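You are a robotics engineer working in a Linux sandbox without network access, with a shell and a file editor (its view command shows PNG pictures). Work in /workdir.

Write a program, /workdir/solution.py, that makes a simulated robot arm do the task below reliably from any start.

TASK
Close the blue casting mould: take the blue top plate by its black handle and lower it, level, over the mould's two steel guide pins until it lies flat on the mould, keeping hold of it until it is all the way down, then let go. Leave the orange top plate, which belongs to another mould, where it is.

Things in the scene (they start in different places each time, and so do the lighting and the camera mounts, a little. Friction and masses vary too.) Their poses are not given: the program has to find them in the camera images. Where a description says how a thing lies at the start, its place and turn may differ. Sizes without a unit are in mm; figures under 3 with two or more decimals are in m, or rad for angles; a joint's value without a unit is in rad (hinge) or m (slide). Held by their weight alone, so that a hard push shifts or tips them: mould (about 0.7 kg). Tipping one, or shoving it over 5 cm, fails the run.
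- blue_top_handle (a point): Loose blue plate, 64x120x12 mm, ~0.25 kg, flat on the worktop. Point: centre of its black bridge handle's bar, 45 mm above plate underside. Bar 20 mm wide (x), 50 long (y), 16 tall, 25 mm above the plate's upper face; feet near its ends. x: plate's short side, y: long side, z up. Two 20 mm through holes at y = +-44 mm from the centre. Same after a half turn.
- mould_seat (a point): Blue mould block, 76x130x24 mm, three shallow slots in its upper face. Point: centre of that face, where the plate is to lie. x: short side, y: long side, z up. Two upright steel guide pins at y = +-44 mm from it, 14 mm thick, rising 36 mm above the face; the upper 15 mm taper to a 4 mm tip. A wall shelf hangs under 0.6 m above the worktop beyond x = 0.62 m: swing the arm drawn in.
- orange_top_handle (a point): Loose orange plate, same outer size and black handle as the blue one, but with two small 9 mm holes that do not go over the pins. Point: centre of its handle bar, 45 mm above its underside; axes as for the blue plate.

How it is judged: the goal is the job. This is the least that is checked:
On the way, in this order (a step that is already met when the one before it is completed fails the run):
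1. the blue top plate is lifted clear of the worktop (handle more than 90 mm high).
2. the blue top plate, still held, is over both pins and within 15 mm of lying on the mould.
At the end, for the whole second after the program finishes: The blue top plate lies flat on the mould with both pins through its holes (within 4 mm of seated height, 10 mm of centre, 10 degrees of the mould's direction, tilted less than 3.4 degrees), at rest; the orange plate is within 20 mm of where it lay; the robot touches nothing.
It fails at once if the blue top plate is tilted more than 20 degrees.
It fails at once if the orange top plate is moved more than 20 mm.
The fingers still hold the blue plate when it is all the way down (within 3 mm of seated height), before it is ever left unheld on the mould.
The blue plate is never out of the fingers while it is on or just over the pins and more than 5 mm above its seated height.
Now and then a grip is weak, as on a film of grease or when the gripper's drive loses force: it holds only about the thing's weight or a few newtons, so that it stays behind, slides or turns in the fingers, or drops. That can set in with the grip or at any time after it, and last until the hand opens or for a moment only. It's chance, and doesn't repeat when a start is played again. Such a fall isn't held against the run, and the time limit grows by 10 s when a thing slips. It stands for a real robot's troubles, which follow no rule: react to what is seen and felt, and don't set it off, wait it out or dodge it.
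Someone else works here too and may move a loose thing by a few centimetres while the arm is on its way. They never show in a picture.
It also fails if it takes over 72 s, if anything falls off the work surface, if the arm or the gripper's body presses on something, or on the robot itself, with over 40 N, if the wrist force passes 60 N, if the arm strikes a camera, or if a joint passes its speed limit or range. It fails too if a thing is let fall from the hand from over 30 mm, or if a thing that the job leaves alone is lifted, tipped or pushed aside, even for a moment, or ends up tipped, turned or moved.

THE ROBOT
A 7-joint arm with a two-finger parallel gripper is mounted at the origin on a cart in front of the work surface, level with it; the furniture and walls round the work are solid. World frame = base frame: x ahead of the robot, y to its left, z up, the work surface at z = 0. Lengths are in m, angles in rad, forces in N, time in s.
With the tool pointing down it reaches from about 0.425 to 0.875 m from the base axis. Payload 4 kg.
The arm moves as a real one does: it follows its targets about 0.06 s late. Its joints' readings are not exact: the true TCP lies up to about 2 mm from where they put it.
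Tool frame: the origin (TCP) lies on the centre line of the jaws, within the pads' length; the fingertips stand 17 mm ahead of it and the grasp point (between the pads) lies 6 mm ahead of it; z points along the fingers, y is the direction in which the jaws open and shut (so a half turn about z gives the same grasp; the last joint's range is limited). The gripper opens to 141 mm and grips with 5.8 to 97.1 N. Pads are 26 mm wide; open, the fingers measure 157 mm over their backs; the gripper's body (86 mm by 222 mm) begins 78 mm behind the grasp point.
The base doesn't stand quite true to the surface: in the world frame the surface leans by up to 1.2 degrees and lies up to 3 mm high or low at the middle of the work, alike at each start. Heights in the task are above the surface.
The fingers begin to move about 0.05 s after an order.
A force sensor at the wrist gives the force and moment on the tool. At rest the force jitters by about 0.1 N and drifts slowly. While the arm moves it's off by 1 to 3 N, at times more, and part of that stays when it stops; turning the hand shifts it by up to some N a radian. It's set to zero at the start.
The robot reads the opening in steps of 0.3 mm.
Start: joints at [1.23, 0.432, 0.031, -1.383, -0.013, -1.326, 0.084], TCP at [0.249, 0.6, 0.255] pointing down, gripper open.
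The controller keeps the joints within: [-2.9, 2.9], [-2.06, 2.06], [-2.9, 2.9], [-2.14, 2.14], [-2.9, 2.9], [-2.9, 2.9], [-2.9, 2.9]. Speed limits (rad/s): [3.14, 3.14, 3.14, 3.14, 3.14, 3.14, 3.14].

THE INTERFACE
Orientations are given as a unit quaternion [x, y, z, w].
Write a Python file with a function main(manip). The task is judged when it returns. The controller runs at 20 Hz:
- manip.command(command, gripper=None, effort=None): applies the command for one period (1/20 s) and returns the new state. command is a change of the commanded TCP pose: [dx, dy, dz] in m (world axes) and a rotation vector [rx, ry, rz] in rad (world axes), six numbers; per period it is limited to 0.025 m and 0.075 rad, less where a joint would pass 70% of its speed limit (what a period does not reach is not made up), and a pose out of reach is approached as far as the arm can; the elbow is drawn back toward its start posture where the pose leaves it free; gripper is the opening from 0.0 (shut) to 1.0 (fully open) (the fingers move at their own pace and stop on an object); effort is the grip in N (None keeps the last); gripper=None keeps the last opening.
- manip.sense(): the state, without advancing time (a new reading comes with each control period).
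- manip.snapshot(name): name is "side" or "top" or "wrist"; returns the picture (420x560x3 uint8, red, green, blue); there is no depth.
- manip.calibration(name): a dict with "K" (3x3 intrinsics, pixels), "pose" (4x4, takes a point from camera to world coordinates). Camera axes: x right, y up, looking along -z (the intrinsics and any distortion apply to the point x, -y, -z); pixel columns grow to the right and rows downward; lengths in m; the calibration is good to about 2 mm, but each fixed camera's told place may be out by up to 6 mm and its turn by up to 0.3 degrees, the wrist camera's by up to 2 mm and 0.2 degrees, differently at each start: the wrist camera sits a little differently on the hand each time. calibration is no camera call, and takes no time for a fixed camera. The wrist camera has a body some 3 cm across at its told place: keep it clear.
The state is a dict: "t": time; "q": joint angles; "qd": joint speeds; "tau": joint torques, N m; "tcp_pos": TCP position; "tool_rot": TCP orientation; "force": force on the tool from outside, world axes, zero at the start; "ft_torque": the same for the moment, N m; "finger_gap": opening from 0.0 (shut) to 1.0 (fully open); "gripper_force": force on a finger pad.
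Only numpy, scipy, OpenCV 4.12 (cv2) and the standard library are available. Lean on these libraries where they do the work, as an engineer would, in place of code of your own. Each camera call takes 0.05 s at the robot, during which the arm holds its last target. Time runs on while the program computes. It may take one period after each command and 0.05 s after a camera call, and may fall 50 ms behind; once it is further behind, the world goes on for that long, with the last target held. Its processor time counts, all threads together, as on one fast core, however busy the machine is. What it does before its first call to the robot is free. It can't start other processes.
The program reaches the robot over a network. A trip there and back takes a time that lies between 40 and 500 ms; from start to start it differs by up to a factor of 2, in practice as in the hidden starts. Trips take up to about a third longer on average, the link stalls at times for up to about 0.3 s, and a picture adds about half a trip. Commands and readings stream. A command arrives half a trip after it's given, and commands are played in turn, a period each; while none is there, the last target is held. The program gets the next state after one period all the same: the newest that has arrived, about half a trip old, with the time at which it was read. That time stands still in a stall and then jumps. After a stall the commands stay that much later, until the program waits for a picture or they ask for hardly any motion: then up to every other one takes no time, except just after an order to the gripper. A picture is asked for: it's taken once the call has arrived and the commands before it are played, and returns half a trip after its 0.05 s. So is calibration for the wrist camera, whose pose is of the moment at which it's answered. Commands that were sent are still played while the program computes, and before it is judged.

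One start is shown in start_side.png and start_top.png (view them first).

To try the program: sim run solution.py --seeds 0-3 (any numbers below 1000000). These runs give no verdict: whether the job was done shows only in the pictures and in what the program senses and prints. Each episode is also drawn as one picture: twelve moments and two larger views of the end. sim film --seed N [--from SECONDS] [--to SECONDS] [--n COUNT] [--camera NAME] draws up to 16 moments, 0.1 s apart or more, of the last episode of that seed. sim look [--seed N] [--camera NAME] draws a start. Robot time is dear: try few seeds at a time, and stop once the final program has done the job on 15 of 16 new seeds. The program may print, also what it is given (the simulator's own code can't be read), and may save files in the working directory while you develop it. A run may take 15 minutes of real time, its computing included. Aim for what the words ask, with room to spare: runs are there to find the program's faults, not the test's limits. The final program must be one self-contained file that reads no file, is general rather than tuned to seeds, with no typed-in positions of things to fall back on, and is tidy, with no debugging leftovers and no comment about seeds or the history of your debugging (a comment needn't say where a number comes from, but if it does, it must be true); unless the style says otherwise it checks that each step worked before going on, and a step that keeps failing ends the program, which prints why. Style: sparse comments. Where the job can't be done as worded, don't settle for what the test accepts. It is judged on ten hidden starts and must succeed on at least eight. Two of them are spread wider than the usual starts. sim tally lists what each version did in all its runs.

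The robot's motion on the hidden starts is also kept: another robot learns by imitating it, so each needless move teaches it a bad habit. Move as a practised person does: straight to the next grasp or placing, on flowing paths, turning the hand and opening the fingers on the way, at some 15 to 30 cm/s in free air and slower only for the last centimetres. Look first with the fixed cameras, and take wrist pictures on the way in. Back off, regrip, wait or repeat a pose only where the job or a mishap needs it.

View /workdir/start_side.png

View /workdir/start_top.png

```bash
cd /workdir; ls -la; sim --help; sim run --help; sim look --help; sim film --help; nproc; python3 -V
```

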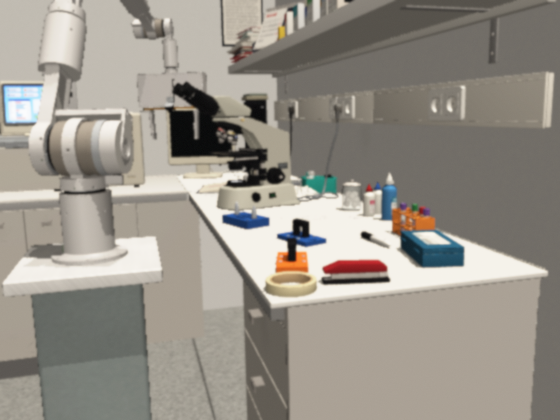

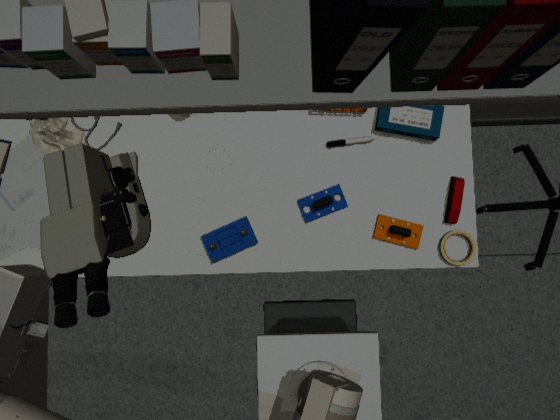

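```text
total 612
drwxr-xr-x  3 agent agent   4096 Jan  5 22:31 .
drwxr-xr-x 23 root  root    4096 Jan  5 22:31 ..
drwxr-xr-x  2 agent agent   4096 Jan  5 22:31 pics
-rw-r--r--  1 agent agent 255119 Jan  1  1970 start_side.png
-rw-r--r--  1 agent agent 354776 Jan  1  1970 start_top.png
usage: sim [-h] {run,look,film,tally} ...

positional arguments:
  {run,look,film,tally}

options:
  -h, --help            show this help message and exit
usage: sim run [-h] [--seeds SEEDS] [--film] program

positional arguments:
  program

options:
  -h, --help     show this help message and exit
  --seeds SEEDS
  --film
usage: sim look [-h] [--seed SEED] [--camera CAMERA]

options:
  -h, --help       show this help message and exit
  --seed SEED
  --camera CAMERA
usage: sim film [-h] [--seed SEED] [--from START] [--to STOP] [--n N]
                [--camera CAMERA]

options:
  -h, --help       show this help message and exit
  --seed SEED
  --from START
  --to STOP
  --n N
  --camera CAMERA
4
Python 3.13.15
```

```bash
cd /workdir; mkdir -p d; cat > probe.py <<'E'
import numpy as np, cv2, pickle, time
def main(m):
    np.set_printoptions(precision=4,suppress=True)
    s=m.sense(); print(s)
    out={'s':s}
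    for n in ['top','side','wrist']:
        im=m.snapshot(n); print(m.sense()['t']); c=m.calibration(n); print(n,c,m.sense()['t'])
        out[n]=(im,c)
    pickle.dump(out,open('d/p%d.pkl'%(int(im.sum())%100000),'wb'))
E
sim run probe.py --seeds 0-1; ls d pics; for s in 2 3 4 5 6 7; do sim look --seed $s --camera top; done; sim tally
```

```text
seed 0: ran (2.43 s)
  peaks (forces smoothed over 0.04 s; joint_speed as a share of its limit): {'wrist_N': 0.89, 'joint_speed': 0.0}
  printed:
    {'t': 0.0, 'q': array([ 1.2334,  0.4325,  0.0342, -1.3834, -0.0131, -1.3234,  0.086 ]), 'qd': array([ 0.0013, -0.001 ,  0.0021,  0.001 ,  0.0021,  0.0027, -0.0015]), 'tau': array([ -0.3527, -44.5125,  -2.1843,  18.7116,  -1.6367,  -0.1511,
             0.0485]), 'tcp_pos': array([0.2457, 0.6029, 0.2553]), 'tool_rot': array([ 0.8305,  0.557 ,  0.0005, -0.0014]), 'force': array([0., 0., 0.]), 'ft_torque': array([-0.0021, -0.0014, -0.0031]), 'gripper_force': 0.0, 'finger_gap': 0.9997438087105038}
    0.2167
    top {'K': array([[523.7498,   0.    , 283.6462],
           [  0.    , 523.7498, 204.823 ],
           [  0.    ,   0.    ,   1.    ]]), 'pose': array([[ 0.0027,  0.9969, -0.0786,  0.3788],
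           [-0.9999,  0.0019, -0.01  ,  0.0619],
           [-0.0099,  0.0786,  0.9969,  1.381 ],
           [ 0.    ,  0.    ,  0.    ,  1.    ]])} 0.2167
    0.525
    side {'K': array([[539.3892,   0.    , 288.2907],
           [  0.    , 539.3892, 205.2574],
           [  0.    ,   0.    ,   1.    ]]), 'pose': array([[ 0.9649,  0.0652, -0.2544,  0.1136],
           [-0.2608,  0.1249, -0.9573, -1.2775],
           [-0.0306,  0.99  ,  0.1375,  0.2641],
           [ 0.    ,  0.    ,  0.    ,  1.    ]])} 0.525
    0.8417
    wrist {'K': array([[462.3801,   0.    , 272.7361],
           [  0.    , 462.3801, 216.187 ],
           [  0.    ,   0.    ,   1.    ]]), 'pose': array([[ 0.9255,  0.3684,  0.0876,  0.2519],
           [-0.3786,  0.9011,  0.2112,  0.6781],
           [-0.0012, -0.2287,  0.9735,  0.4347],
           [ 0.    ,  0.    ,  0.    ,  1.    ]])} 1.05
seed 1: ran (2.58 s)
  peaks (forces smoothed over 0.04 s; joint_speed as a share of its limit): {'wrist_N': 0.89, 'joint_speed': 0.0}
  printed:
    {'t': 0.0, 'q': array([ 1.2334,  0.4325,  0.0342, -1.3834, -0.0131, -1.3234,  0.086 ]), 'qd': array([ 0.0015, -0.0006,  0.0044,  0.0021,  0.0022,  0.0018, -0.0011]), 'tau': array([ -0.3467, -44.4672,  -2.1625,  18.7655,  -1.5964,  -0.1338,
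             0.0478]), 'tcp_pos': array([0.2457, 0.6029, 0.2553]), 'tool_rot': array([ 0.8305,  0.557 ,  0.0005, -0.0014]), 'force': array([0., 0., 0.]), 'ft_torque': array([ 0.0031, -0.0071,  0.0021]), 'gripper_force': 0.0, 'finger_gap': 0.9997438087105038}
    0.25
    top {'K': array([[523.7498,   0.    , 283.6462],
           [  0.    , 523.7498, 204.823 ],
           [  0.    ,   0.    ,   1.    ]]), 'pose': array([[-0.0193,  0.9984, -0.054 ,  0.3786],
           [-0.9998, -0.0196, -0.005 ,  0.0513],
           [-0.006 ,  0.0539,  0.9985,  1.3764],
           [ 0.    ,  0.    ,  0.    ,  1.    ]])} 0.25
    0.5833
    side {'K': array([[539.3892,   0.    , 288.2907],
           [  0.    , 539.3892, 205.2574],
           [  0.    ,   0.    ,   1.    ]]), 'pose': array([[ 0.968 ,  0.06  , -0.2437,  0.1313],
           [-0.2503,  0.1591, -0.955 , -1.2728],
           [-0.0185,  0.9854,  0.169 ,  0.2873],
           [ 0.    ,  0.    ,  0.    ,  1.    ]])} 0.5833
    0.975
    wrist {'K': array([[462.3801,   0.    , 272.7361],
           [  0.    , 462.3801, 216.187 ],
           [  0.    ,   0.    ,   1.    ]]), 'pose': array([[ 0.9255,  0.3683,  0.0876,  0.2518],
           [-0.3786,  0.9011,  0.2112,  0.6781],
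           [-0.0012, -0.2287,  0.9735,  0.4347],
           [ 0.    ,  0.    ,  0.    ,  1.    ]])} 1.175
2 run
d:
p27842.pkl
p50047.pkl

pics:
picture: /workdir/pics/look_1.png
picture: /workdir/pics/look_2.png
picture: /workdir/pics/look_3.png
picture: /workdir/pics/look_4.png
picture: /workdir/pics/look_5.png
picture: /workdir/pics/look_6.png
version 1, probe.py: 2 runs, on seeds 0-1; peak wrist force 1 N, highest fall 0 mm, largest shift of a thing to be left alone 0 mm
The program as it stands hasn't run.
```

```bash
cd /workdir; python3 -c "
import cv2,numpy as np,pickle
ims=[cv2.imread(f'pics/look_{i}.png') for i in range(1,7)]
print(ims[0].shape)
cv2.imwrite('a.png',np.vstack([np.hstack(ims[:3]),np.hstack(ims[3:])]))
rows=[]
for f in ['d/p27842.pkl','d/p50047.pkl']:
    o=pickle.load(open(f,'rb')); rows.append(np.hstack([o[n][0][...,::-1] for n in ['top','side','wrist']]))
cv2.imwrite('b.png',np.vstack(rows))
"
```

View /workdir/a.png

View /workdir/b.png

```text
(420, 560, 3)
```

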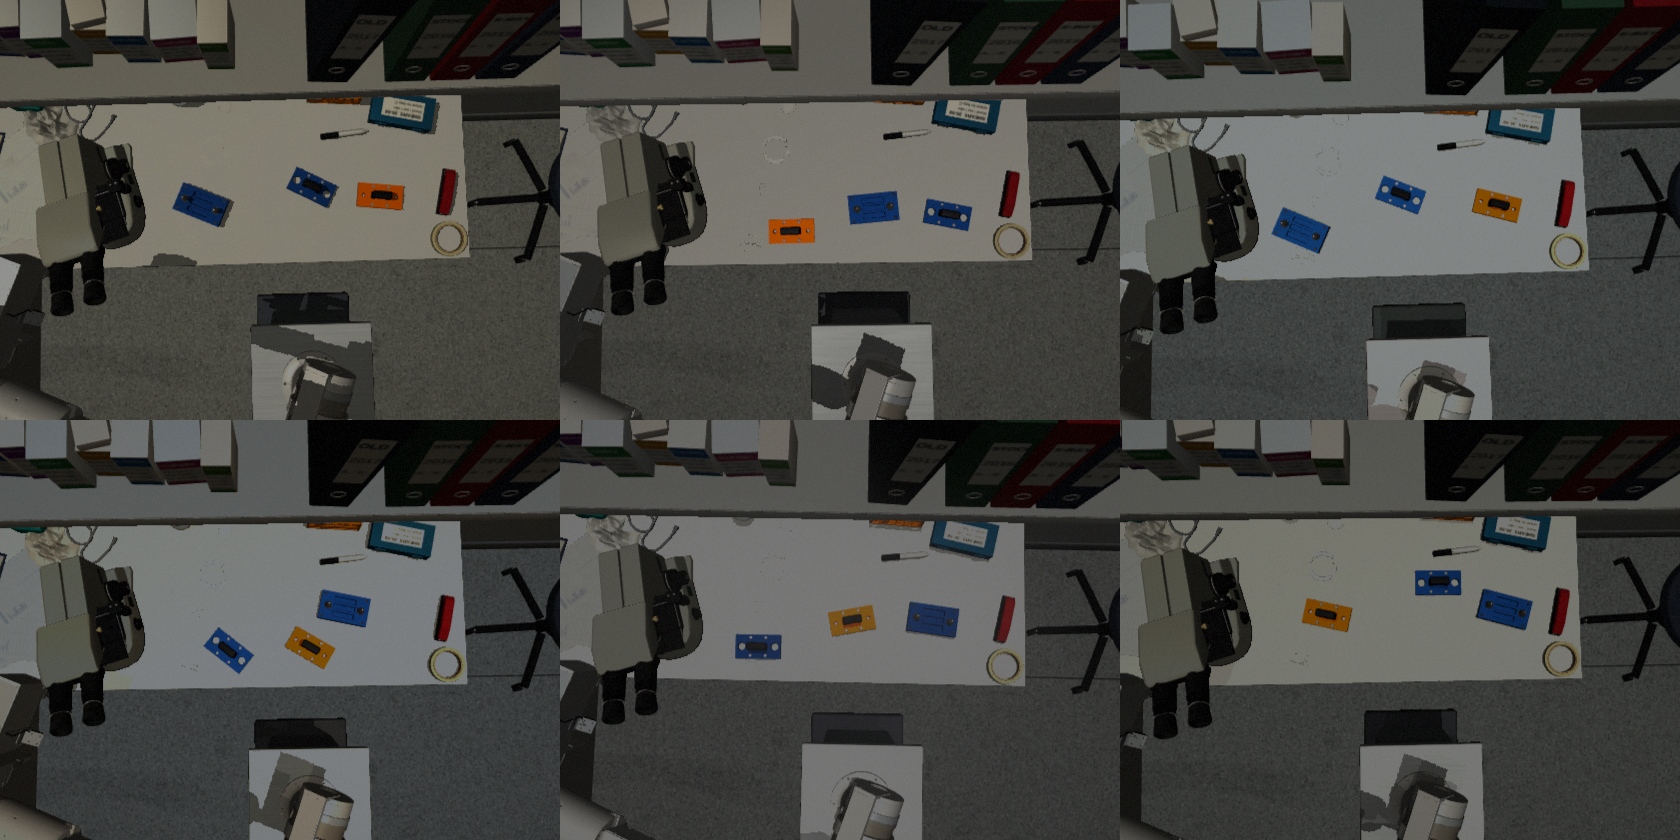

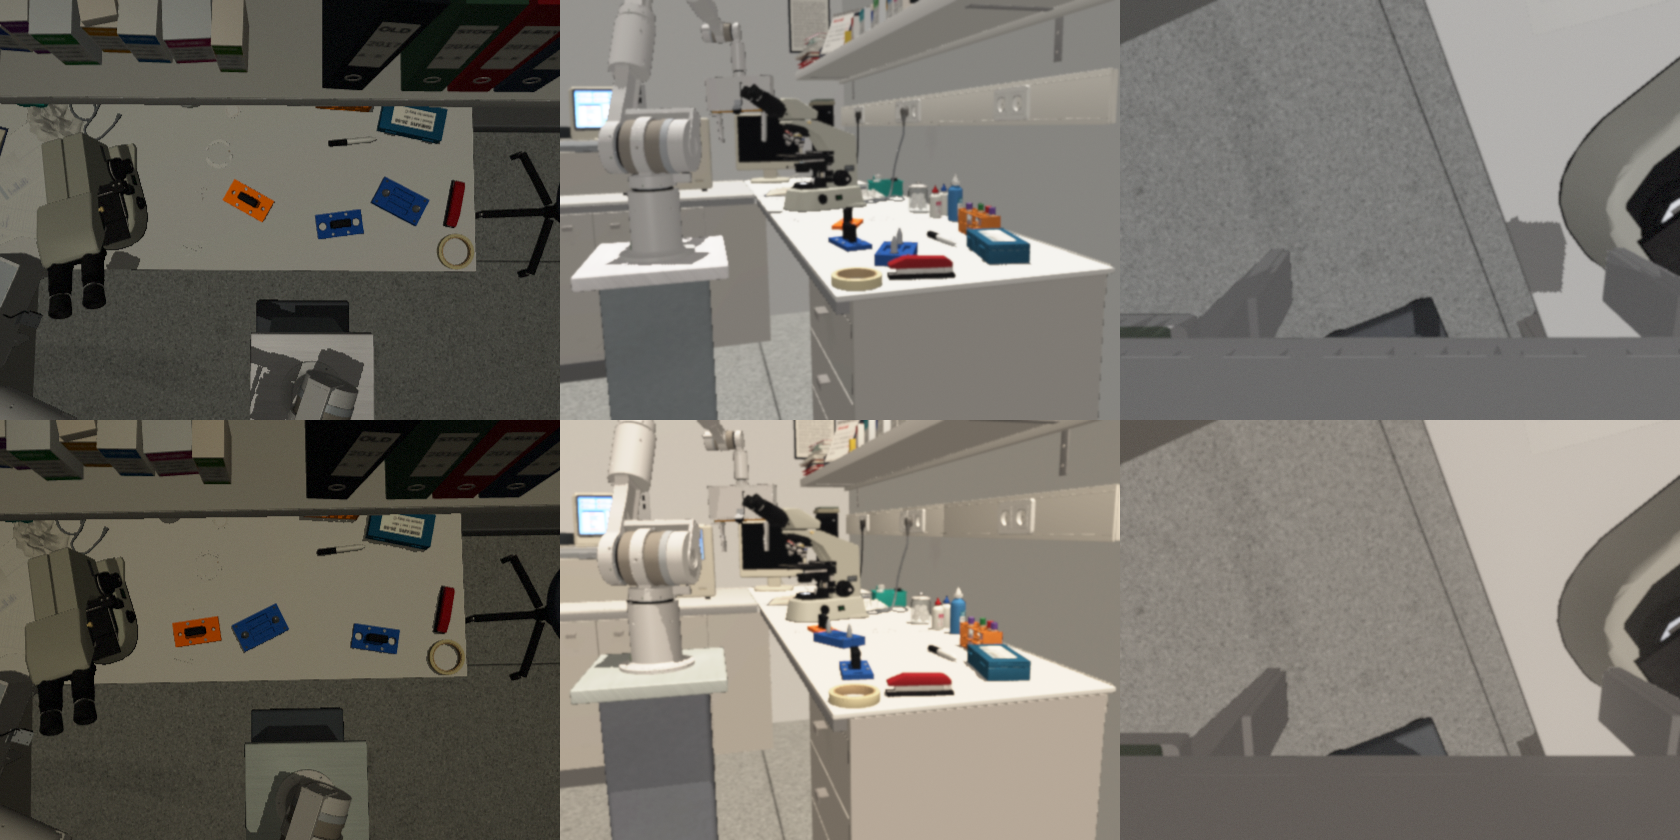

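```bash
cd /workdir; python3 -c "
import cv2,numpy as np,pickle
o=pickle.load(open('d/p27842.pkl','rb'))
print(o['top'][1]['pose'],o['top'][1].keys())
t=o['top'][0][...,::-1]; s=o['side'][0][...,::-1]
t=np.clip(t*2.0,0,255).astype('uint8')
a=cv2.resize(t[120:420,0:200],None,fx=4,fy=4,interpolation=cv2.INTER_CUBIC)
b=cv2.resize(s[0:240,110:330],None,fx=5,fy=5,interpolation=cv2.INTER_CUBIC)
cv2.imwrite('a.png',np.hstack([a,b]))
"; sim look --seed 0; sim look --seed 0 --camera foo
```

View /workdir/a.png

```text
[[ 0.00265594  0.99690578 -0.07856085  0.3788258 ]
 [-0.99994775  0.00187207 -0.01004984  0.06191552]
 [-0.00987167  0.07858343  0.99685866  1.38104988]
 [ 0.          0.          0.          1.        ]] dict_keys(['K', 'pose'])
picture: /workdir/pics/look_7.png
refused: cameras: side, top, wrist
```

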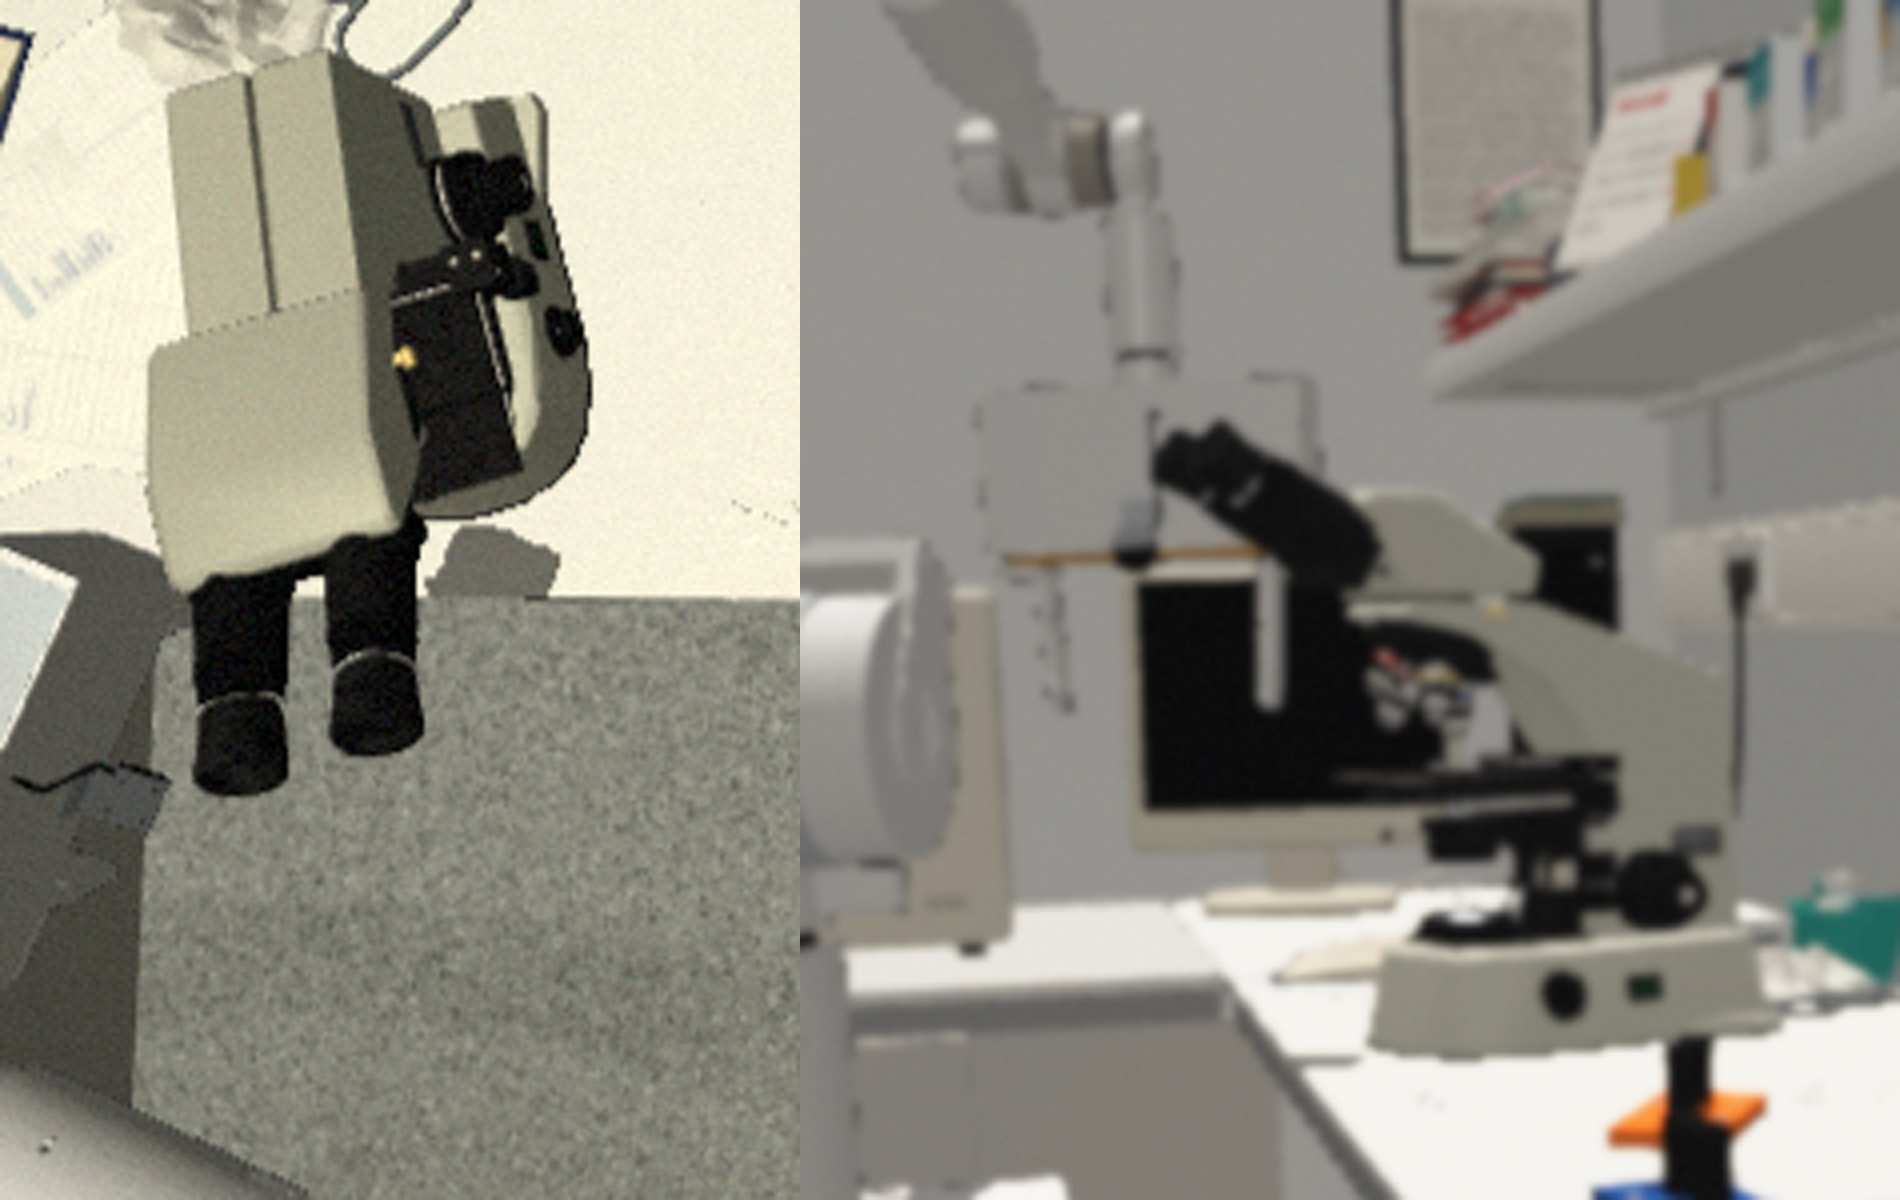

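```bash
cd /workdir; cat > tri.py <<'E'
import numpy as np,pickle
np.set_printoptions(precision=3,suppress=True)
o=pickle.load(open('d/p27842.pkl','rb'))
def ray(n,u,v):
    c=o[n][1];K=c['K'];P=c['pose']
    d=P[:3,:3]@np.array([(u-K[0,2])/K[0,0],-(v-K[1,2])/K[1,1],-1]);return P[:3,3],d/np.linalg.norm(d)
def tri(a,b):
    p,d=ray('top',a[0]/4,120+a[1]/4);q,e=ray('side',110+(b[0]-800)/5,b[1]/5)
    t=np.linalg.lstsq(np.c_[d,-e],q-p,rcond=None)[0];print(p+t[0]*d,q+t[1]*e)
tri((378,735),(1222,420));tri((240,775),(1180,430));tri((390,530),(1400,490));tri((360,295),(1535,560));tri((330,55),(1735,690));tri((78,580),(1310,380));tri((590,400),(1420,1055))
E
python3 tri.py
```

```text
[0.273 0.418 0.414] [0.28  0.417 0.413]
[0.254 0.481 0.413] [0.259 0.48  0.412]
[0.366 0.431 0.371] [0.389 0.427 0.37 ]
[0.484 0.466 0.326] [0.481 0.466 0.326]
[0.627 0.521 0.237] [0.63  0.52  0.237]
[0.344 0.54  0.449] [0.351 0.54  0.449]
[0.446 0.433 0.011] [0.388 0.442 0.01 ]
```

```bash
cd /workdir; cat > route.py <<'E'
import numpy as np
from scipy.spatial import ConvexHull
from scipy.interpolate import BSpline
from scipy.optimize import minimize
np.set_printoptions(precision=3,suppress=True)
P=np.array([[.255,.398,.42],[.232,.495,.42],[.25,.398,.385],[.228,.495,.385],[.29,.40,.42],[.37,.425,.375],[.345,.54,.375],[.49,.46,.35],[.46,.57,.35],[.64,.5,.24],[.62,.6,.24],[.40,.42,0],[.36,.56,0],[.67,.46,0],[.63,.64,0],[.38,.42,.16],[.35,.57,.16],[.56,.43,.1]])
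H=ConvexHull(P)
pts=[]
for s in H.simplices:
    w=np.random.default_rng(0).dirichlet([.6,.6,.6],1500);pts.append(w@P[s])
from scipy.spatial import cKDTree
T=cKDTree(np.vstack(pts+[P]))
def hand(gap):
    b=[[x,y,z] for x in(-.043,0,.043) for y in np.linspace(-.111,.111,12) for z in np.linspace(.072,.2,7)]
    f=[[x,s*(gap/2+.01),z] for x in(-.013,.013) for s in(-1,1) for z in np.linspace(-.017,.07,5)]
    c=[[.087,-.023,.164]]
    return np.array(b+f+c)
def path(c,n=60):
    c=np.array(c);k=min(3,len(c)-1);t=np.r_[[0]*k,np.linspace(0,1,len(c)-k+1),[1]*k];return BSpline(t,c,k)(np.linspace(0,1,n))
def ev(v,tg,yaw):
    p=path([[.2457,.6029,.2553],*np.reshape(v,(-1,3)),tg+[0,0,.05],tg]);s=np.r_[0,np.cumsum(np.linalg.norm(np.diff(p,axis=0),axis=1))];out=[]
    for q,u in zip(p,s/s[-1]):
        a=1.18+(yaw-1.18)*u;R=np.array([[np.cos(a),np.sin(a),0],[np.sin(a),-np.cos(a),0],[0,0,1]])
        h=hand(.141 if u<.03 else .07)@R.T+q
        ins=(h@H.equations[:,:3].T+H.equations[:,3]).max(1).min()
        out.append(ins if ins<0 or ins>.06 else T.query(h)[0].min())
    return s[-1],np.array(out),p
for v in ([.16,.61,.38,.12,.33,.42],[.17,.62,.40,.13,.33,.42],[.18,.62,.40,.12,.32,.42],[.2,.62,.50,.2,.33,.52],[.17,.61,.38,.14,.42,.39,.2,.29,.37]):
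  print(v)
  for tg in([.45,.28,.13],[.56,.25,.13],[.5,0,.13],[.45,-.3,.13]):
    for yaw in(.8,2.3,-.9):
        L,c,p=ev(v,np.array(tg),yaw);print('  ',tg,yaw,'L %.2f'%L,'start %.3f'%c[0],'min %.3f'%c[3:].min(),c[3:].argmin()+3,'zmax %.2f rmin %.2f'%(p[:,2].max(),np.hypot(p[:,0],p[:,1]).min()))
E
python3 route.py
```

```text
[0.16, 0.61, 0.38, 0.12, 0.33, 0.42]
   [0.45, 0.28, 0.13] 0.8 L 0.67 start -0.020 min -0.015 41 zmax 0.38 rmin 0.43
   [0.45, 0.28, 0.13] 2.3 L 0.67 start -0.020 min -0.014 33 zmax 0.38 rmin 0.43
   [0.45, 0.28, 0.13] -0.9 L 0.67 start -0.020 min -0.037 37 zmax 0.38 rmin 0.43
   [0.56, 0.25, 0.13] 0.8 L 0.76 start -0.020 min -0.021 37 zmax 0.38 rmin 0.45
   [0.56, 0.25, 0.13] 2.3 L 0.76 start -0.020 min -0.015 27 zmax 0.38 rmin 0.45
   [0.56, 0.25, 0.13] -0.9 L 0.76 start -0.020 min -0.034 36 zmax 0.38 rmin 0.45
   [0.5, 0, 0.13] 0.8 L 0.87 start -0.020 min -0.011 6 zmax 0.38 rmin 0.36
   [0.5, 0, 0.13] 2.3 L 0.87 start -0.020 min -0.007 3 zmax 0.38 rmin 0.36
   [0.5, 0, 0.13] -0.9 L 0.87 start -0.020 min -0.018 6 zmax 0.38 rmin 0.36
   [0.45, -0.3, 0.13] 0.8 L 1.10 start -0.020 min -0.012 6 zmax 0.38 rmin 0.28
   [0.45, -0.3, 0.13] 2.3 L 1.10 start -0.020 min -0.007 3 zmax 0.38 rmin 0.28
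   [0.45, -0.3, 0.13] -0.9 L 1.10 start -0.020 min -0.017 6 zmax 0.38 rmin 0.28
[0.17, 0.62, 0.4, 0.13, 0.33, 0.42]
   [0.45, 0.28, 0.13] 0.8 L 0.68 start -0.020 min -0.019 41 zmax 0.39 rmin 0.44
   [0.45, 0.28, 0.13] 2.3 L 0.68 start -0.020 min -0.013 33 zmax 0.39 rmin 0.44
   [0.45, 0.28, 0.13] -0.9 L 0.68 start -0.020 min -0.037 39 zmax 0.39 rmin 0.44
   [0.56, 0.25, 0.13] 0.8 L 0.76 start -0.020 min -0.022 37 zmax 0.39 rmin 0.45
   [0.56, 0.25, 0.13] 2.3 L 0.76 start -0.020 min -0.023 27 zmax 0.39 rmin 0.45
   [0.56, 0.25, 0.13] -0.9 L 0.76 start -0.020 min -0.034 37 zmax 0.39 rmin 0.45
   [0.5, 0, 0.13] 0.8 L 0.88 start -0.020 min -0.008 3 zmax 0.39 rmin 0.37
   [0.5, 0, 0.13] 2.3 L 0.88 start -0.020 min -0.004 3 zmax 0.39 rmin 0.37
   [0.5, 0, 0.13] -0.9 L 0.88 start -0.020 min -0.013 5 zmax 0.39 rmin 0.37
   [0.45, -0.3, 0.13] 0.8 L 1.11 start -0.020 min -0.008 3 zmax 0.39 rmin 0.29
   [0.45, -0.3, 0.13] 2.3 L 1.11 start -0.020 min -0.005 3 zmax 0.39 rmin 0.29
   [0.45, -0.3, 0.13] -0.9 L 1.11 start -0.020 min -0.012 5 zmax 0.39 rmin 0.29
[0.18, 0.62, 0.4, 0.12, 0.32, 0.42]
   [0.45, 0.28, 0.13] 0.8 L 0.68 start -0.020 min -0.016 41 zmax 0.39 rmin 0.43
   [0.45, 0.28, 0.13] 2.3 L 0.68 start -0.020 min -0.011 33 zmax 0.39 rmin 0.43
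   [0.45, 0.28, 0.13] -0.9 L 0.68 start -0.020 min -0.035 37 zmax 0.39 rmin 0.43
   [0.56, 0.25, 0.13] 0.8 L 0.76 start -0.020 min -0.018 37 zmax 0.39 rmin 0.45
   [0.56, 0.25, 0.13] 2.3 L 0.76 start -0.020 min -0.019 27 zmax 0.39 rmin 0.45
   [0.56, 0.25, 0.13] -0.9 L 0.76 start -0.020 min -0.032 36 zmax 0.39 rmin 0.45
   [0.5, 0, 0.13] 0.8 L 0.88 start -0.020 min -0.009 3 zmax 0.39 rmin 0.36
   [0.5, 0, 0.13] 2.3 L 0.88 start -0.020 min -0.005 3 zmax 0.39 rmin 0.36
   [0.5, 0, 0.13] -0.9 L 0.88 start -0.020 min -0.014 5 zmax 0.39 rmin 0.36
   [0.45, -0.3, 0.13] 0.8 L 1.10 start -0.020 min -0.009 3 zmax 0.39 rmin 0.28
   [0.45, -0.3, 0.13] 2.3 L 1.10 start -0.020 min -0.006 3 zmax 0.39 rmin 0.28
   [0.45, -0.3, 0.13] -0.9 L 1.10 start -0.020 min -0.013 5 zmax 0.39 rmin 0.28
[0.2, 0.62, 0.5, 0.2, 0.33, 0.52]
   [0.45, 0.28, 0.13] 0.8 L 0.78 start -0.020 min -0.022 40 zmax 0.47 rmin 0.46
   [0.45, 0.28, 0.13] 2.3 L 0.78 start -0.020 min -0.003 30 zmax 0.47 rmin 0.46
   [0.45, 0.28, 0.13] -0.9 L 0.78 start -0.020 min -0.017 31 zmax 0.47 rmin 0.46
   [0.56, 0.25, 0.13] 0.8 L 0.85 start -0.020 min -0.011 30 zmax 0.47 rmin 0.48
   [0.56, 0.25, 0.13] 2.3 L 0.85 start -0.020 min 0.005 3 zmax 0.47 rmin 0.48
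   [0.56, 0.25, 0.13] -0.9 L 0.85 start -0.020 min -0.012 31 zmax 0.47 rmin 0.48
   [0.5, 0, 0.13] 0.8 L 0.97 start -0.020 min 0.001 3 zmax 0.47 rmin 0.40
   [0.5, 0, 0.13] 2.3 L 0.97 start -0.020 min 0.005 3 zmax 0.47 rmin 0.40
   [0.5, 0, 0.13] -0.9 L 0.97 start -0.020 min -0.004 3 zmax 0.47 rmin 0.40
   [0.45, -0.3, 0.13] 0.8 L 1.19 start -0.020 min 0.001 3 zmax 0.47 rmin 0.32
   [0.45, -0.3, 0.13] 2.3 L 1.19 start -0.020 min 0.004 3 zmax 0.47 rmin 0.32
   [0.45, -0.3, 0.13] -0.9 L 1.19 start -0.020 min -0.003 3 zmax 0.47 rmin 0.32
[0.17, 0.61, 0.38, 0.14, 0.42, 0.39, 0.2, 0.29, 0.37]
   [0.45, 0.28, 0.13] 0.8 L 0.74 start -0.020 min -0.008 3 zmax 0.38 rmin 0.39
   [0.45, 0.28, 0.13] 2.3 L 0.74 start -0.020 min -0.002 3 zmax 0.38 rmin 0.39
   [0.45, 0.28, 0.13] -0.9 L 0.74 start -0.020 min -0.018 42 zmax 0.38 rmin 0.39
   [0.56, 0.25, 0.13] 0.8 L 0.83 start -0.020 min -0.008 3 zmax 0.38 rmin 0.39
   [0.56, 0.25, 0.13] 2.3 L 0.83 start -0.020 min -0.002 3 zmax 0.38 rmin 0.39
   [0.56, 0.25, 0.13] -0.9 L 0.83 start -0.020 min -0.015 39 zmax 0.38 rmin 0.39
   [0.5, 0, 0.13] 0.8 L 0.90 start -0.020 min -0.008 3 zmax 0.38 rmin 0.36
   [0.5, 0, 0.13] 2.3 L 0.90 start -0.020 min -0.003 3 zmax 0.38 rmin 0.36
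   [0.5, 0, 0.13] -0.9 L 0.90 start -0.020 min -0.014 4 zmax 0.38 rmin 0.36
   [0.45, -0.3, 0.13] 0.8 L 1.11 start -0.020 min -0.008 3 zmax 0.38 rmin 0.30
   [0.45, -0.3, 0.13] 2.3 L 1.11 start -0.020 min -0.003 3 zmax 0.38 rmin 0.30
   [0.45, -0.3, 0.13] -0.9 L 1.11 start -0.020 min -0.013 4 zmax 0.38 rmin 0.30
```

```bash
cd /workdir; cat > route.py <<'E'
import numpy as np
from scipy.spatial import ConvexHull,cKDTree
from scipy.interpolate import BSpline
np.set_printoptions(precision=3,suppress=True)
parts=[[[.268,.398,.418],[.25,.497,.418],[.258,.398,.385],[.24,.497,.385],[.37,.42,.37],[.35,.52,.37],[.35,.42,.32],[.33,.52,.32]],
[[.37,.428,.375],[.355,.54,.375],[.49,.46,.35],[.47,.57,.35],[.37,.428,.25],[.355,.54,.25],[.64,.5,.24],[.62,.6,.24]],
[[.40,.42,0],[.37,.56,0],[.67,.46,0],[.63,.64,0],[.38,.42,.2],[.35,.57,.2],[.56,.43,.1],[.64,.5,.24],[.62,.6,.24]]]
pts=[]
for P in parts:
  P=np.array(P)
  for s in ConvexHull(P).simplices:
    w=np.random.default_rng(0).dirichlet([.6,.6,.6],1500);pts.append(w@P[s])
T=cKDTree(np.vstack(pts))
def hand(gap):
    b=[[x,y,z] for x in(-.043,0,.043) for y in np.linspace(-.111,.111,12) for z in np.linspace(.072,.2,7)]
    f=[[x,s*(gap/2+.01),z] for x in(-.013,.013) for s in(-1,1) for z in np.linspace(-.017,.07,5)]
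    return np.array(b+f+[[.087,-.023,.164]])
def path(c,n=50):
    c=np.array(c);k=min(3,len(c)-1);t=np.r_[[0]*k,np.linspace(0,1,len(c)-k+1),[1]*k];return BSpline(t,c,k)(np.linspace(0,1,n))
def ev(v,tg,yaw):
    p=path([[.2457,.6029,.2553],*np.reshape(v,(-1,3)),tg]);s=np.r_[0,np.cumsum(np.linalg.norm(np.diff(p,axis=0),axis=1))];out=[]
    for q,u in zip(p,s/s[-1]):
        a=1.18+(yaw-1.18)*u;R=np.array([[np.cos(a),np.sin(a),0],[np.sin(a),-np.cos(a),0],[0,0,1]])
        out.append(T.query(hand(.141 if u<.03 else .07)@R.T+q,distance_upper_bound=.1)[0].min())
    return s[-1],np.array(out),p
for v in ([.15,.60,.36,.13,.42,.39,.18,.26,.36],[.14,.58,.33,.11,.42,.38,.17,.26,.35],[.11,.57,.27,.08,.42,.28,.14,.26,.28]):
  print(v)
  for tg in([.45,.28,.13],[.56,.25,.13],[.5,0,.13],[.45,-.3,.13]):
    for yaw in(.8,2.3,-.9):
        L,c,p=ev(v,np.array(tg),yaw);print('  ',tg,yaw,'L %.2f'%L,'start %.3f'%c[0],'min %.3f'%c[3:].min(),c[3:].argmin()+3,'zmax %.2f rmin %.2f'%(p[:,2].max(),np.hypot(p[:,0],p[:,1]).min()),'dmin %.2f'%np.linalg.norm(p+[0,0,.18],axis=1).min())
E
python3 route.py
```

```text
[0.15, 0.6, 0.36, 0.13, 0.42, 0.39, 0.18, 0.26, 0.36]
   [0.45, 0.28, 0.13] 0.8 L 0.74 start 0.001 min 0.001 5 zmax 0.37 rmin 0.37 dmin 0.60
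   [0.45, 0.28, 0.13] 2.3 L 0.74 start 0.001 min 0.003 9 zmax 0.37 rmin 0.37 dmin 0.60
   [0.45, 0.28, 0.13] -0.9 L 0.74 start 0.001 min 0.001 38 zmax 0.37 rmin 0.37 dmin 0.60
   [0.56, 0.25, 0.13] 0.8 L 0.83 start 0.001 min 0.001 5 zmax 0.37 rmin 0.38 dmin 0.62
   [0.56, 0.25, 0.13] 2.3 L 0.83 start 0.001 min 0.002 9 zmax 0.37 rmin 0.38 dmin 0.62
   [0.56, 0.25, 0.13] -0.9 L 0.83 start 0.001 min 0.001 10 zmax 0.37 rmin 0.38 dmin 0.62
   [0.5, 0, 0.13] 0.8 L 0.90 start 0.001 min 0.001 5 zmax 0.37 rmin 0.34 dmin 0.56
   [0.5, 0, 0.13] 2.3 L 0.90 start 0.001 min 0.001 9 zmax 0.37 rmin 0.34 dmin 0.56
   [0.5, 0, 0.13] -0.9 L 0.90 start 0.001 min 0.001 3 zmax 0.37 rmin 0.34 dmin 0.56
   [0.45, -0.3, 0.13] 0.8 L 1.10 start 0.001 min 0.002 5 zmax 0.37 rmin 0.28 dmin 0.53
   [0.45, -0.3, 0.13] 2.3 L 1.10 start 0.001 min 0.000 9 zmax 0.37 rmin 0.28 dmin 0.53
   [0.45, -0.3, 0.13] -0.9 L 1.10 start 0.001 min 0.001 7 zmax 0.37 rmin 0.28 dmin 0.53
[0.14, 0.58, 0.33, 0.11, 0.42, 0.38, 0.17, 0.26, 0.35]
   [0.45, 0.28, 0.13] 0.8 L 0.73 start 0.001 min 0.001 15 zmax 0.36 rmin 0.37 dmin 0.59
   [0.45, 0.28, 0.13] 2.3 L 0.73 start 0.001 min 0.001 6 zmax 0.36 rmin 0.37 dmin 0.59
   [0.45, 0.28, 0.13] -0.9 L 0.73 start 0.001 min 0.001 41 zmax 0.36 rmin 0.37 dmin 0.59
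   [0.56, 0.25, 0.13] 0.8 L 0.83 start 0.001 min 0.000 15 zmax 0.36 rmin 0.37 dmin 0.61
   [0.56, 0.25, 0.13] 2.3 L 0.83 start 0.001 min 0.001 6 zmax 0.36 rmin 0.37 dmin 0.61
   [0.56, 0.25, 0.13] -0.9 L 0.83 start 0.001 min 0.001 11 zmax 0.36 rmin 0.37 dmin 0.61
   [0.5, 0, 0.13] 0.8 L 0.89 start 0.001 min 0.001 15 zmax 0.36 rmin 0.33 dmin 0.55
   [0.5, 0, 0.13] 2.3 L 0.89 start 0.001 min 0.001 6 zmax 0.36 rmin 0.33 dmin 0.55
   [0.5, 0, 0.13] -0.9 L 0.89 start 0.001 min 0.000 6 zmax 0.36 rmin 0.33 dmin 0.55
   [0.45, -0.3, 0.13] 0.8 L 1.09 start 0.001 min 0.000 12 zmax 0.36 rmin 0.27 dmin 0.52
   [0.45, -0.3, 0.13] 2.3 L 1.09 start 0.001 min 0.000 14 zmax 0.36 rmin 0.27 dmin 0.52
   [0.45, -0.3, 0.13] -0.9 L 1.09 start 0.001 min 0.001 6 zmax 0.36 rmin 0.27 dmin 0.52
[0.11, 0.57, 0.27, 0.08, 0.42, 0.28, 0.14, 0.26, 0.28]
   [0.45, 0.28, 0.13] 0.8 L 0.71 start 0.001 min 0.001 6 zmax 0.28 rmin 0.35 dmin 0.55
   [0.45, 0.28, 0.13] 2.3 L 0.71 start 0.001 min 0.000 6 zmax 0.28 rmin 0.35 dmin 0.55
   [0.45, 0.28, 0.13] -0.9 L 0.71 start 0.001 min 0.001 10 zmax 0.28 rmin 0.35 dmin 0.55
   [0.56, 0.25, 0.13] 0.8 L 0.82 start 0.001 min 0.001 6 zmax 0.28 rmin 0.36 dmin 0.56
   [0.56, 0.25, 0.13] 2.3 L 0.82 start 0.001 min 0.001 6 zmax 0.28 rmin 0.36 dmin 0.56
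   [0.56, 0.25, 0.13] -0.9 L 0.82 start 0.001 min 0.001 7 zmax 0.28 rmin 0.36 dmin 0.56
   [0.5, 0, 0.13] 0.8 L 0.88 start 0.001 min 0.001 6 zmax 0.28 rmin 0.31 dmin 0.52
   [0.5, 0, 0.13] 2.3 L 0.88 start 0.001 min 0.001 5 zmax 0.28 rmin 0.31 dmin 0.52
   [0.5, 0, 0.13] -0.9 L 0.88 start 0.001 min 0.001 5 zmax 0.28 rmin 0.31 dmin 0.52
   [0.45, -0.3, 0.13] 0.8 L 1.08 start 0.001 min 0.001 3 zmax 0.28 rmin 0.25 dmin 0.48
   [0.45, -0.3, 0.13] 2.3 L 1.08 start 0.001 min 0.001 5 zmax 0.28 rmin 0.25 dmin 0.48
   [0.45, -0.3, 0.13] -0.9 L 1.08 start 0.001 min 0.002 5 zmax 0.28 rmin 0.25 dmin 0.48
```

```bash
cd /workdir; sed -i 's/^for v in .*/for v in ([.19,.63,.39,.13,.45,.41,.19,.23,.40],[.18,.63,.40,.13,.42,.41,.22,.2,.39],[.19,.63,.41,.14,.42,.41,.22,.2,.39]):/' route.py; python3 route.py
```

```text
[0.19, 0.63, 0.39, 0.13, 0.45, 0.41, 0.19, 0.23, 0.4]
   [0.45, 0.28, 0.13] 0.8 L 0.79 start 0.001 min 0.011 3 zmax 0.40 rmin 0.37 dmin 0.60
   [0.45, 0.28, 0.13] 2.3 L 0.79 start 0.001 min 0.018 3 zmax 0.40 rmin 0.37 dmin 0.60
   [0.45, 0.28, 0.13] -0.9 L 0.79 start 0.001 min 0.001 6 zmax 0.40 rmin 0.37 dmin 0.60
   [0.56, 0.25, 0.13] 0.8 L 0.87 start 0.001 min 0.011 3 zmax 0.40 rmin 0.37 dmin 0.63
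   [0.56, 0.25, 0.13] 2.3 L 0.87 start 0.001 min 0.017 3 zmax 0.40 rmin 0.37 dmin 0.63
   [0.56, 0.25, 0.13] -0.9 L 0.87 start 0.001 min 0.002 6 zmax 0.40 rmin 0.37 dmin 0.63
   [0.5, 0, 0.13] 0.8 L 0.94 start 0.001 min 0.011 3 zmax 0.40 rmin 0.33 dmin 0.57
   [0.5, 0, 0.13] 2.3 L 0.94 start 0.001 min 0.017 3 zmax 0.40 rmin 0.33 dmin 0.57
   [0.5, 0, 0.13] -0.9 L 0.94 start 0.001 min 0.003 6 zmax 0.40 rmin 0.33 dmin 0.57
   [0.45, -0.3, 0.13] 0.8 L 1.14 start 0.001 min 0.012 3 zmax 0.40 rmin 0.28 dmin 0.55
   [0.45, -0.3, 0.13] 2.3 L 1.14 start 0.001 min 0.016 3 zmax 0.40 rmin 0.28 dmin 0.55
   [0.45, -0.3, 0.13] -0.9 L 1.14 start 0.001 min 0.005 6 zmax 0.40 rmin 0.28 dmin 0.55
[0.18, 0.63, 0.4, 0.13, 0.42, 0.41, 0.22, 0.2, 0.39]
   [0.45, 0.28, 0.13] 0.8 L 0.80 start 0.001 min 0.011 3 zmax 0.40 rmin 0.36 dmin 0.60
   [0.45, 0.28, 0.13] 2.3 L 0.80 start 0.001 min 0.018 3 zmax 0.40 rmin 0.36 dmin 0.60
   [0.45, 0.28, 0.13] -0.9 L 0.80 start 0.001 min 0.001 6 zmax 0.40 rmin 0.36 dmin 0.60
   [0.56, 0.25, 0.13] 0.8 L 0.89 start 0.001 min 0.011 3 zmax 0.40 rmin 0.36 dmin 0.63
   [0.56, 0.25, 0.13] 2.3 L 0.89 start 0.001 min 0.018 3 zmax 0.40 rmin 0.36 dmin 0.63
   [0.56, 0.25, 0.13] -0.9 L 0.89 start 0.001 min 0.002 6 zmax 0.40 rmin 0.36 dmin 0.63
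   [0.5, 0, 0.13] 0.8 L 0.94 start 0.001 min 0.012 3 zmax 0.40 rmin 0.33 dmin 0.57
   [0.5, 0, 0.13] 2.3 L 0.94 start 0.001 min 0.017 3 zmax 0.40 rmin 0.33 dmin 0.57
   [0.5, 0, 0.13] -0.9 L 0.94 start 0.001 min 0.003 6 zmax 0.40 rmin 0.33 dmin 0.57
   [0.45, -0.3, 0.13] 0.8 L 1.14 start 0.001 min 0.012 3 zmax 0.40 rmin 0.29 dmin 0.55
   [0.45, -0.3, 0.13] 2.3 L 1.14 start 0.001 min 0.017 3 zmax 0.40 rmin 0.29 dmin 0.55
   [0.45, -0.3, 0.13] -0.9 L 1.14 start 0.001 min 0.005 6 zmax 0.40 rmin 0.29 dmin 0.55
[0.19, 0.63, 0.41, 0.14, 0.42, 0.41, 0.22, 0.2, 0.39]
   [0.45, 0.28, 0.13] 0.8 L 0.80 start 0.001 min 0.011 3 zmax 0.41 rmin 0.36 dmin 0.60
   [0.45, 0.28, 0.13] 2.3 L 0.80 start 0.001 min 0.018 3 zmax 0.41 rmin 0.36 dmin 0.60
   [0.45, 0.28, 0.13] -0.9 L 0.80 start 0.001 min 0.002 5 zmax 0.41 rmin 0.36 dmin 0.60
   [0.56, 0.25, 0.13] 0.8 L 0.88 start 0.001 min 0.011 3 zmax 0.41 rmin 0.36 dmin 0.63
   [0.56, 0.25, 0.13] 2.3 L 0.88 start 0.001 min 0.018 3 zmax 0.41 rmin 0.36 dmin 0.63
   [0.56, 0.25, 0.13] -0.9 L 0.88 start 0.001 min 0.003 5 zmax 0.41 rmin 0.36 dmin 0.63
   [0.5, 0, 0.13] 0.8 L 0.94 start 0.001 min 0.011 3 zmax 0.41 rmin 0.33 dmin 0.57
   [0.5, 0, 0.13] 2.3 L 0.94 start 0.001 min 0.017 3 zmax 0.41 rmin 0.33 dmin 0.57
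   [0.5, 0, 0.13] -0.9 L 0.94 start 0.001 min 0.004 5 zmax 0.41 rmin 0.33 dmin 0.57
   [0.45, -0.3, 0.13] 0.8 L 1.14 start 0.001 min 0.011 3 zmax 0.41 rmin 0.29 dmin 0.55
   [0.45, -0.3, 0.13] 2.3 L 1.14 start 0.001 min 0.016 3 zmax 0.41 rmin 0.29 dmin 0.55
   [0.45, -0.3, 0.13] -0.9 L 1.14 start 0.001 min 0.006 4 zmax 0.41 rmin 0.29 dmin 0.55
```

```bash
cd /workdir; cat > explore.py <<'E'
import numpy as np, cv2, pickle
from scipy.interpolate import BSpline
from scipy.spatial.transform import Rotation as Rot
def back(c,uv,z):
    K,P=c['K'],c['pose'];uv=np.asarray(uv,float)
    d=np.c_[(uv[:,0]-K[0,2])/K[0,0],-(uv[:,1]-K[1,2])/K[1,1],-np.ones(len(uv))]@P[:3,:3].T
    return P[:3,3]+d*((z-P[2,3])/d[:,2:])
def find(im,c):
    f=cv2.GaussianBlur(im,(3,3),0).astype(float);m=((f[...,2]-f[...,0]>.4*f[...,2]+5)&(f[...,2]>1.25*f[...,1])).astype('uint8');out={}
    for k in cv2.findContours(m,cv2.RETR_EXTERNAL,cv2.CHAIN_APPROX_NONE)[0]:
        if len(k)<40: continue
        (x,y),(w,h),a=cv2.minAreaRect(back(c,k[:,0],.018)[:,:2].astype('f4'))
        if w<h:w,h,a=h,w,a+90
        hm=cv2.fillConvexPoly(np.zeros_like(m),cv2.convexHull(k),1);fill=m[hm>0].mean();print(x,y,w,h,a,fill)
        if .105<w<.145 and .05<h<.09: out['mould' if fill>.84 else 'plate']=(x,y,np.radians(a%180))
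    return out
def main(m):
    np.set_printoptions(precision=4,suppress=True)
    log=[];pics=[]
    def snap(n):
        im=m.snapshot(n);s=m.sense();c=m.calibration(n);pics.append((n,im,c,s,m.sense(),len(log)));return im,c
    s=m.sense();st=dict(p=s['tcp_pos'].copy(),R=Rot.from_quat(s['tool_rot']))
    def step(p,R,**k):
        s=m.command(np.r_[p-st['p'],(R*st['R'].inv()).as_rotvec()],**k);st.update(p=p,R=R);log.append((s,p,R.as_quat()));return s
    def move(c,yaw,v=.28,**kw):
        c=np.array([st['p'],*c]);k=min(3,len(c)-1);t=np.r_[[0]*k,np.linspace(0,1,len(c)-k+1),[1]*k];p=BSpline(t,c,k)(np.linspace(0,1,200))
        s=np.r_[0,np.cumsum(np.linalg.norm(np.diff(p,axis=0),axis=1))];vv=np.minimum(v,np.sqrt(2*.6*np.minimum(s,s[-1]-s)));t=np.r_[0,np.cumsum(2*np.diff(s)/(vv[1:]+vv[:-1]))]
        R0=st['R'];R1=Rot.from_euler('xz',[np.pi,yaw]);rv=(R1*R0.inv()).as_rotvec();n=int(t[-1]*20)+1
        for u in np.arange(1,n+1)/n:
            step(np.array([np.interp(u*t[-1],t,p[:,i]) for i in range(3)]),Rot.from_rotvec(rv*u*u*(3-2*u))*R0,**kw)
    def wait(n,**k):
        for _ in range(n):step(st['p'],st['R'],**k)
    o=find(*snap('top'));snap('wrist');print(o)
    x,y,a=o['plate']
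    move([(.18,.63,.40),(.13,.43,.42),(.21,.22,.39),(x,y,.12)],a,gripper=.5,effort=20)
    snap('wrist');wait(6);snap('wrist');snap('side')
    move([(x,y,.049)],a,v=.1);wait(20,gripper=0.);snap('wrist');snap('top')
    X,Y,A=o['mould']
    move([(x,y,.13),(x,y,.13),(X+.025*np.sin(A),Y-.025*np.cos(A),.13)],A)
    snap('wrist');wait(10);snap('wrist');snap('side')
    move([(X,Y,.12)],A);wait(4);snap('wrist')
    for i in range(200):
        s=step(st['p']-[0,0,.0015 if st['p'][2]>.082 else .0004],st['R'])
        if s['force'][2]>6 or st['p'][2]<.06:break
    wait(10);snap('wrist');wait(15,gripper=.4);move([(X,Y,.13)],A);snap('wrist')
    pickle.dump((log,pics),open('d/e%d.pkl'%(x*1000),'wb'))
E
sim run explore.py --seeds 1; ls d
```

```text
seed 1: ran (21.68 s)
  peaks (forces smoothed over 0.04 s; joint_speed as a share of its limit): {'wrist_N': 26.44, 'joint_speed': 0.67}
  printed:
    0.41236576437950134 -0.17754685878753662 0.1172485202550888 0.061050087213516235 80.45543670654297 0.6914132379248659
    0.4468473196029663 0.11979049444198608 0.1267058104276657 0.07338617742061615 115.52412033081055 0.9150552486187845
    0.915118932723999 0.48413389921188354 0.09900972247123718 0.01601518504321575 86.87989044189453 0.5669642857142857
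    {'plate': (0.41236576437950134, -0.17754685878753662, np.float64(1.4042122716590777)), 'mould': (0.4468473196029663, 0.11979049444198608, np.float64(2.016276265242765))}
seed 1 drawn, picture: /workdir/pics/film_3_1.png
1 run
e412.pkl
p27842.pkl
p50047.pkl
```

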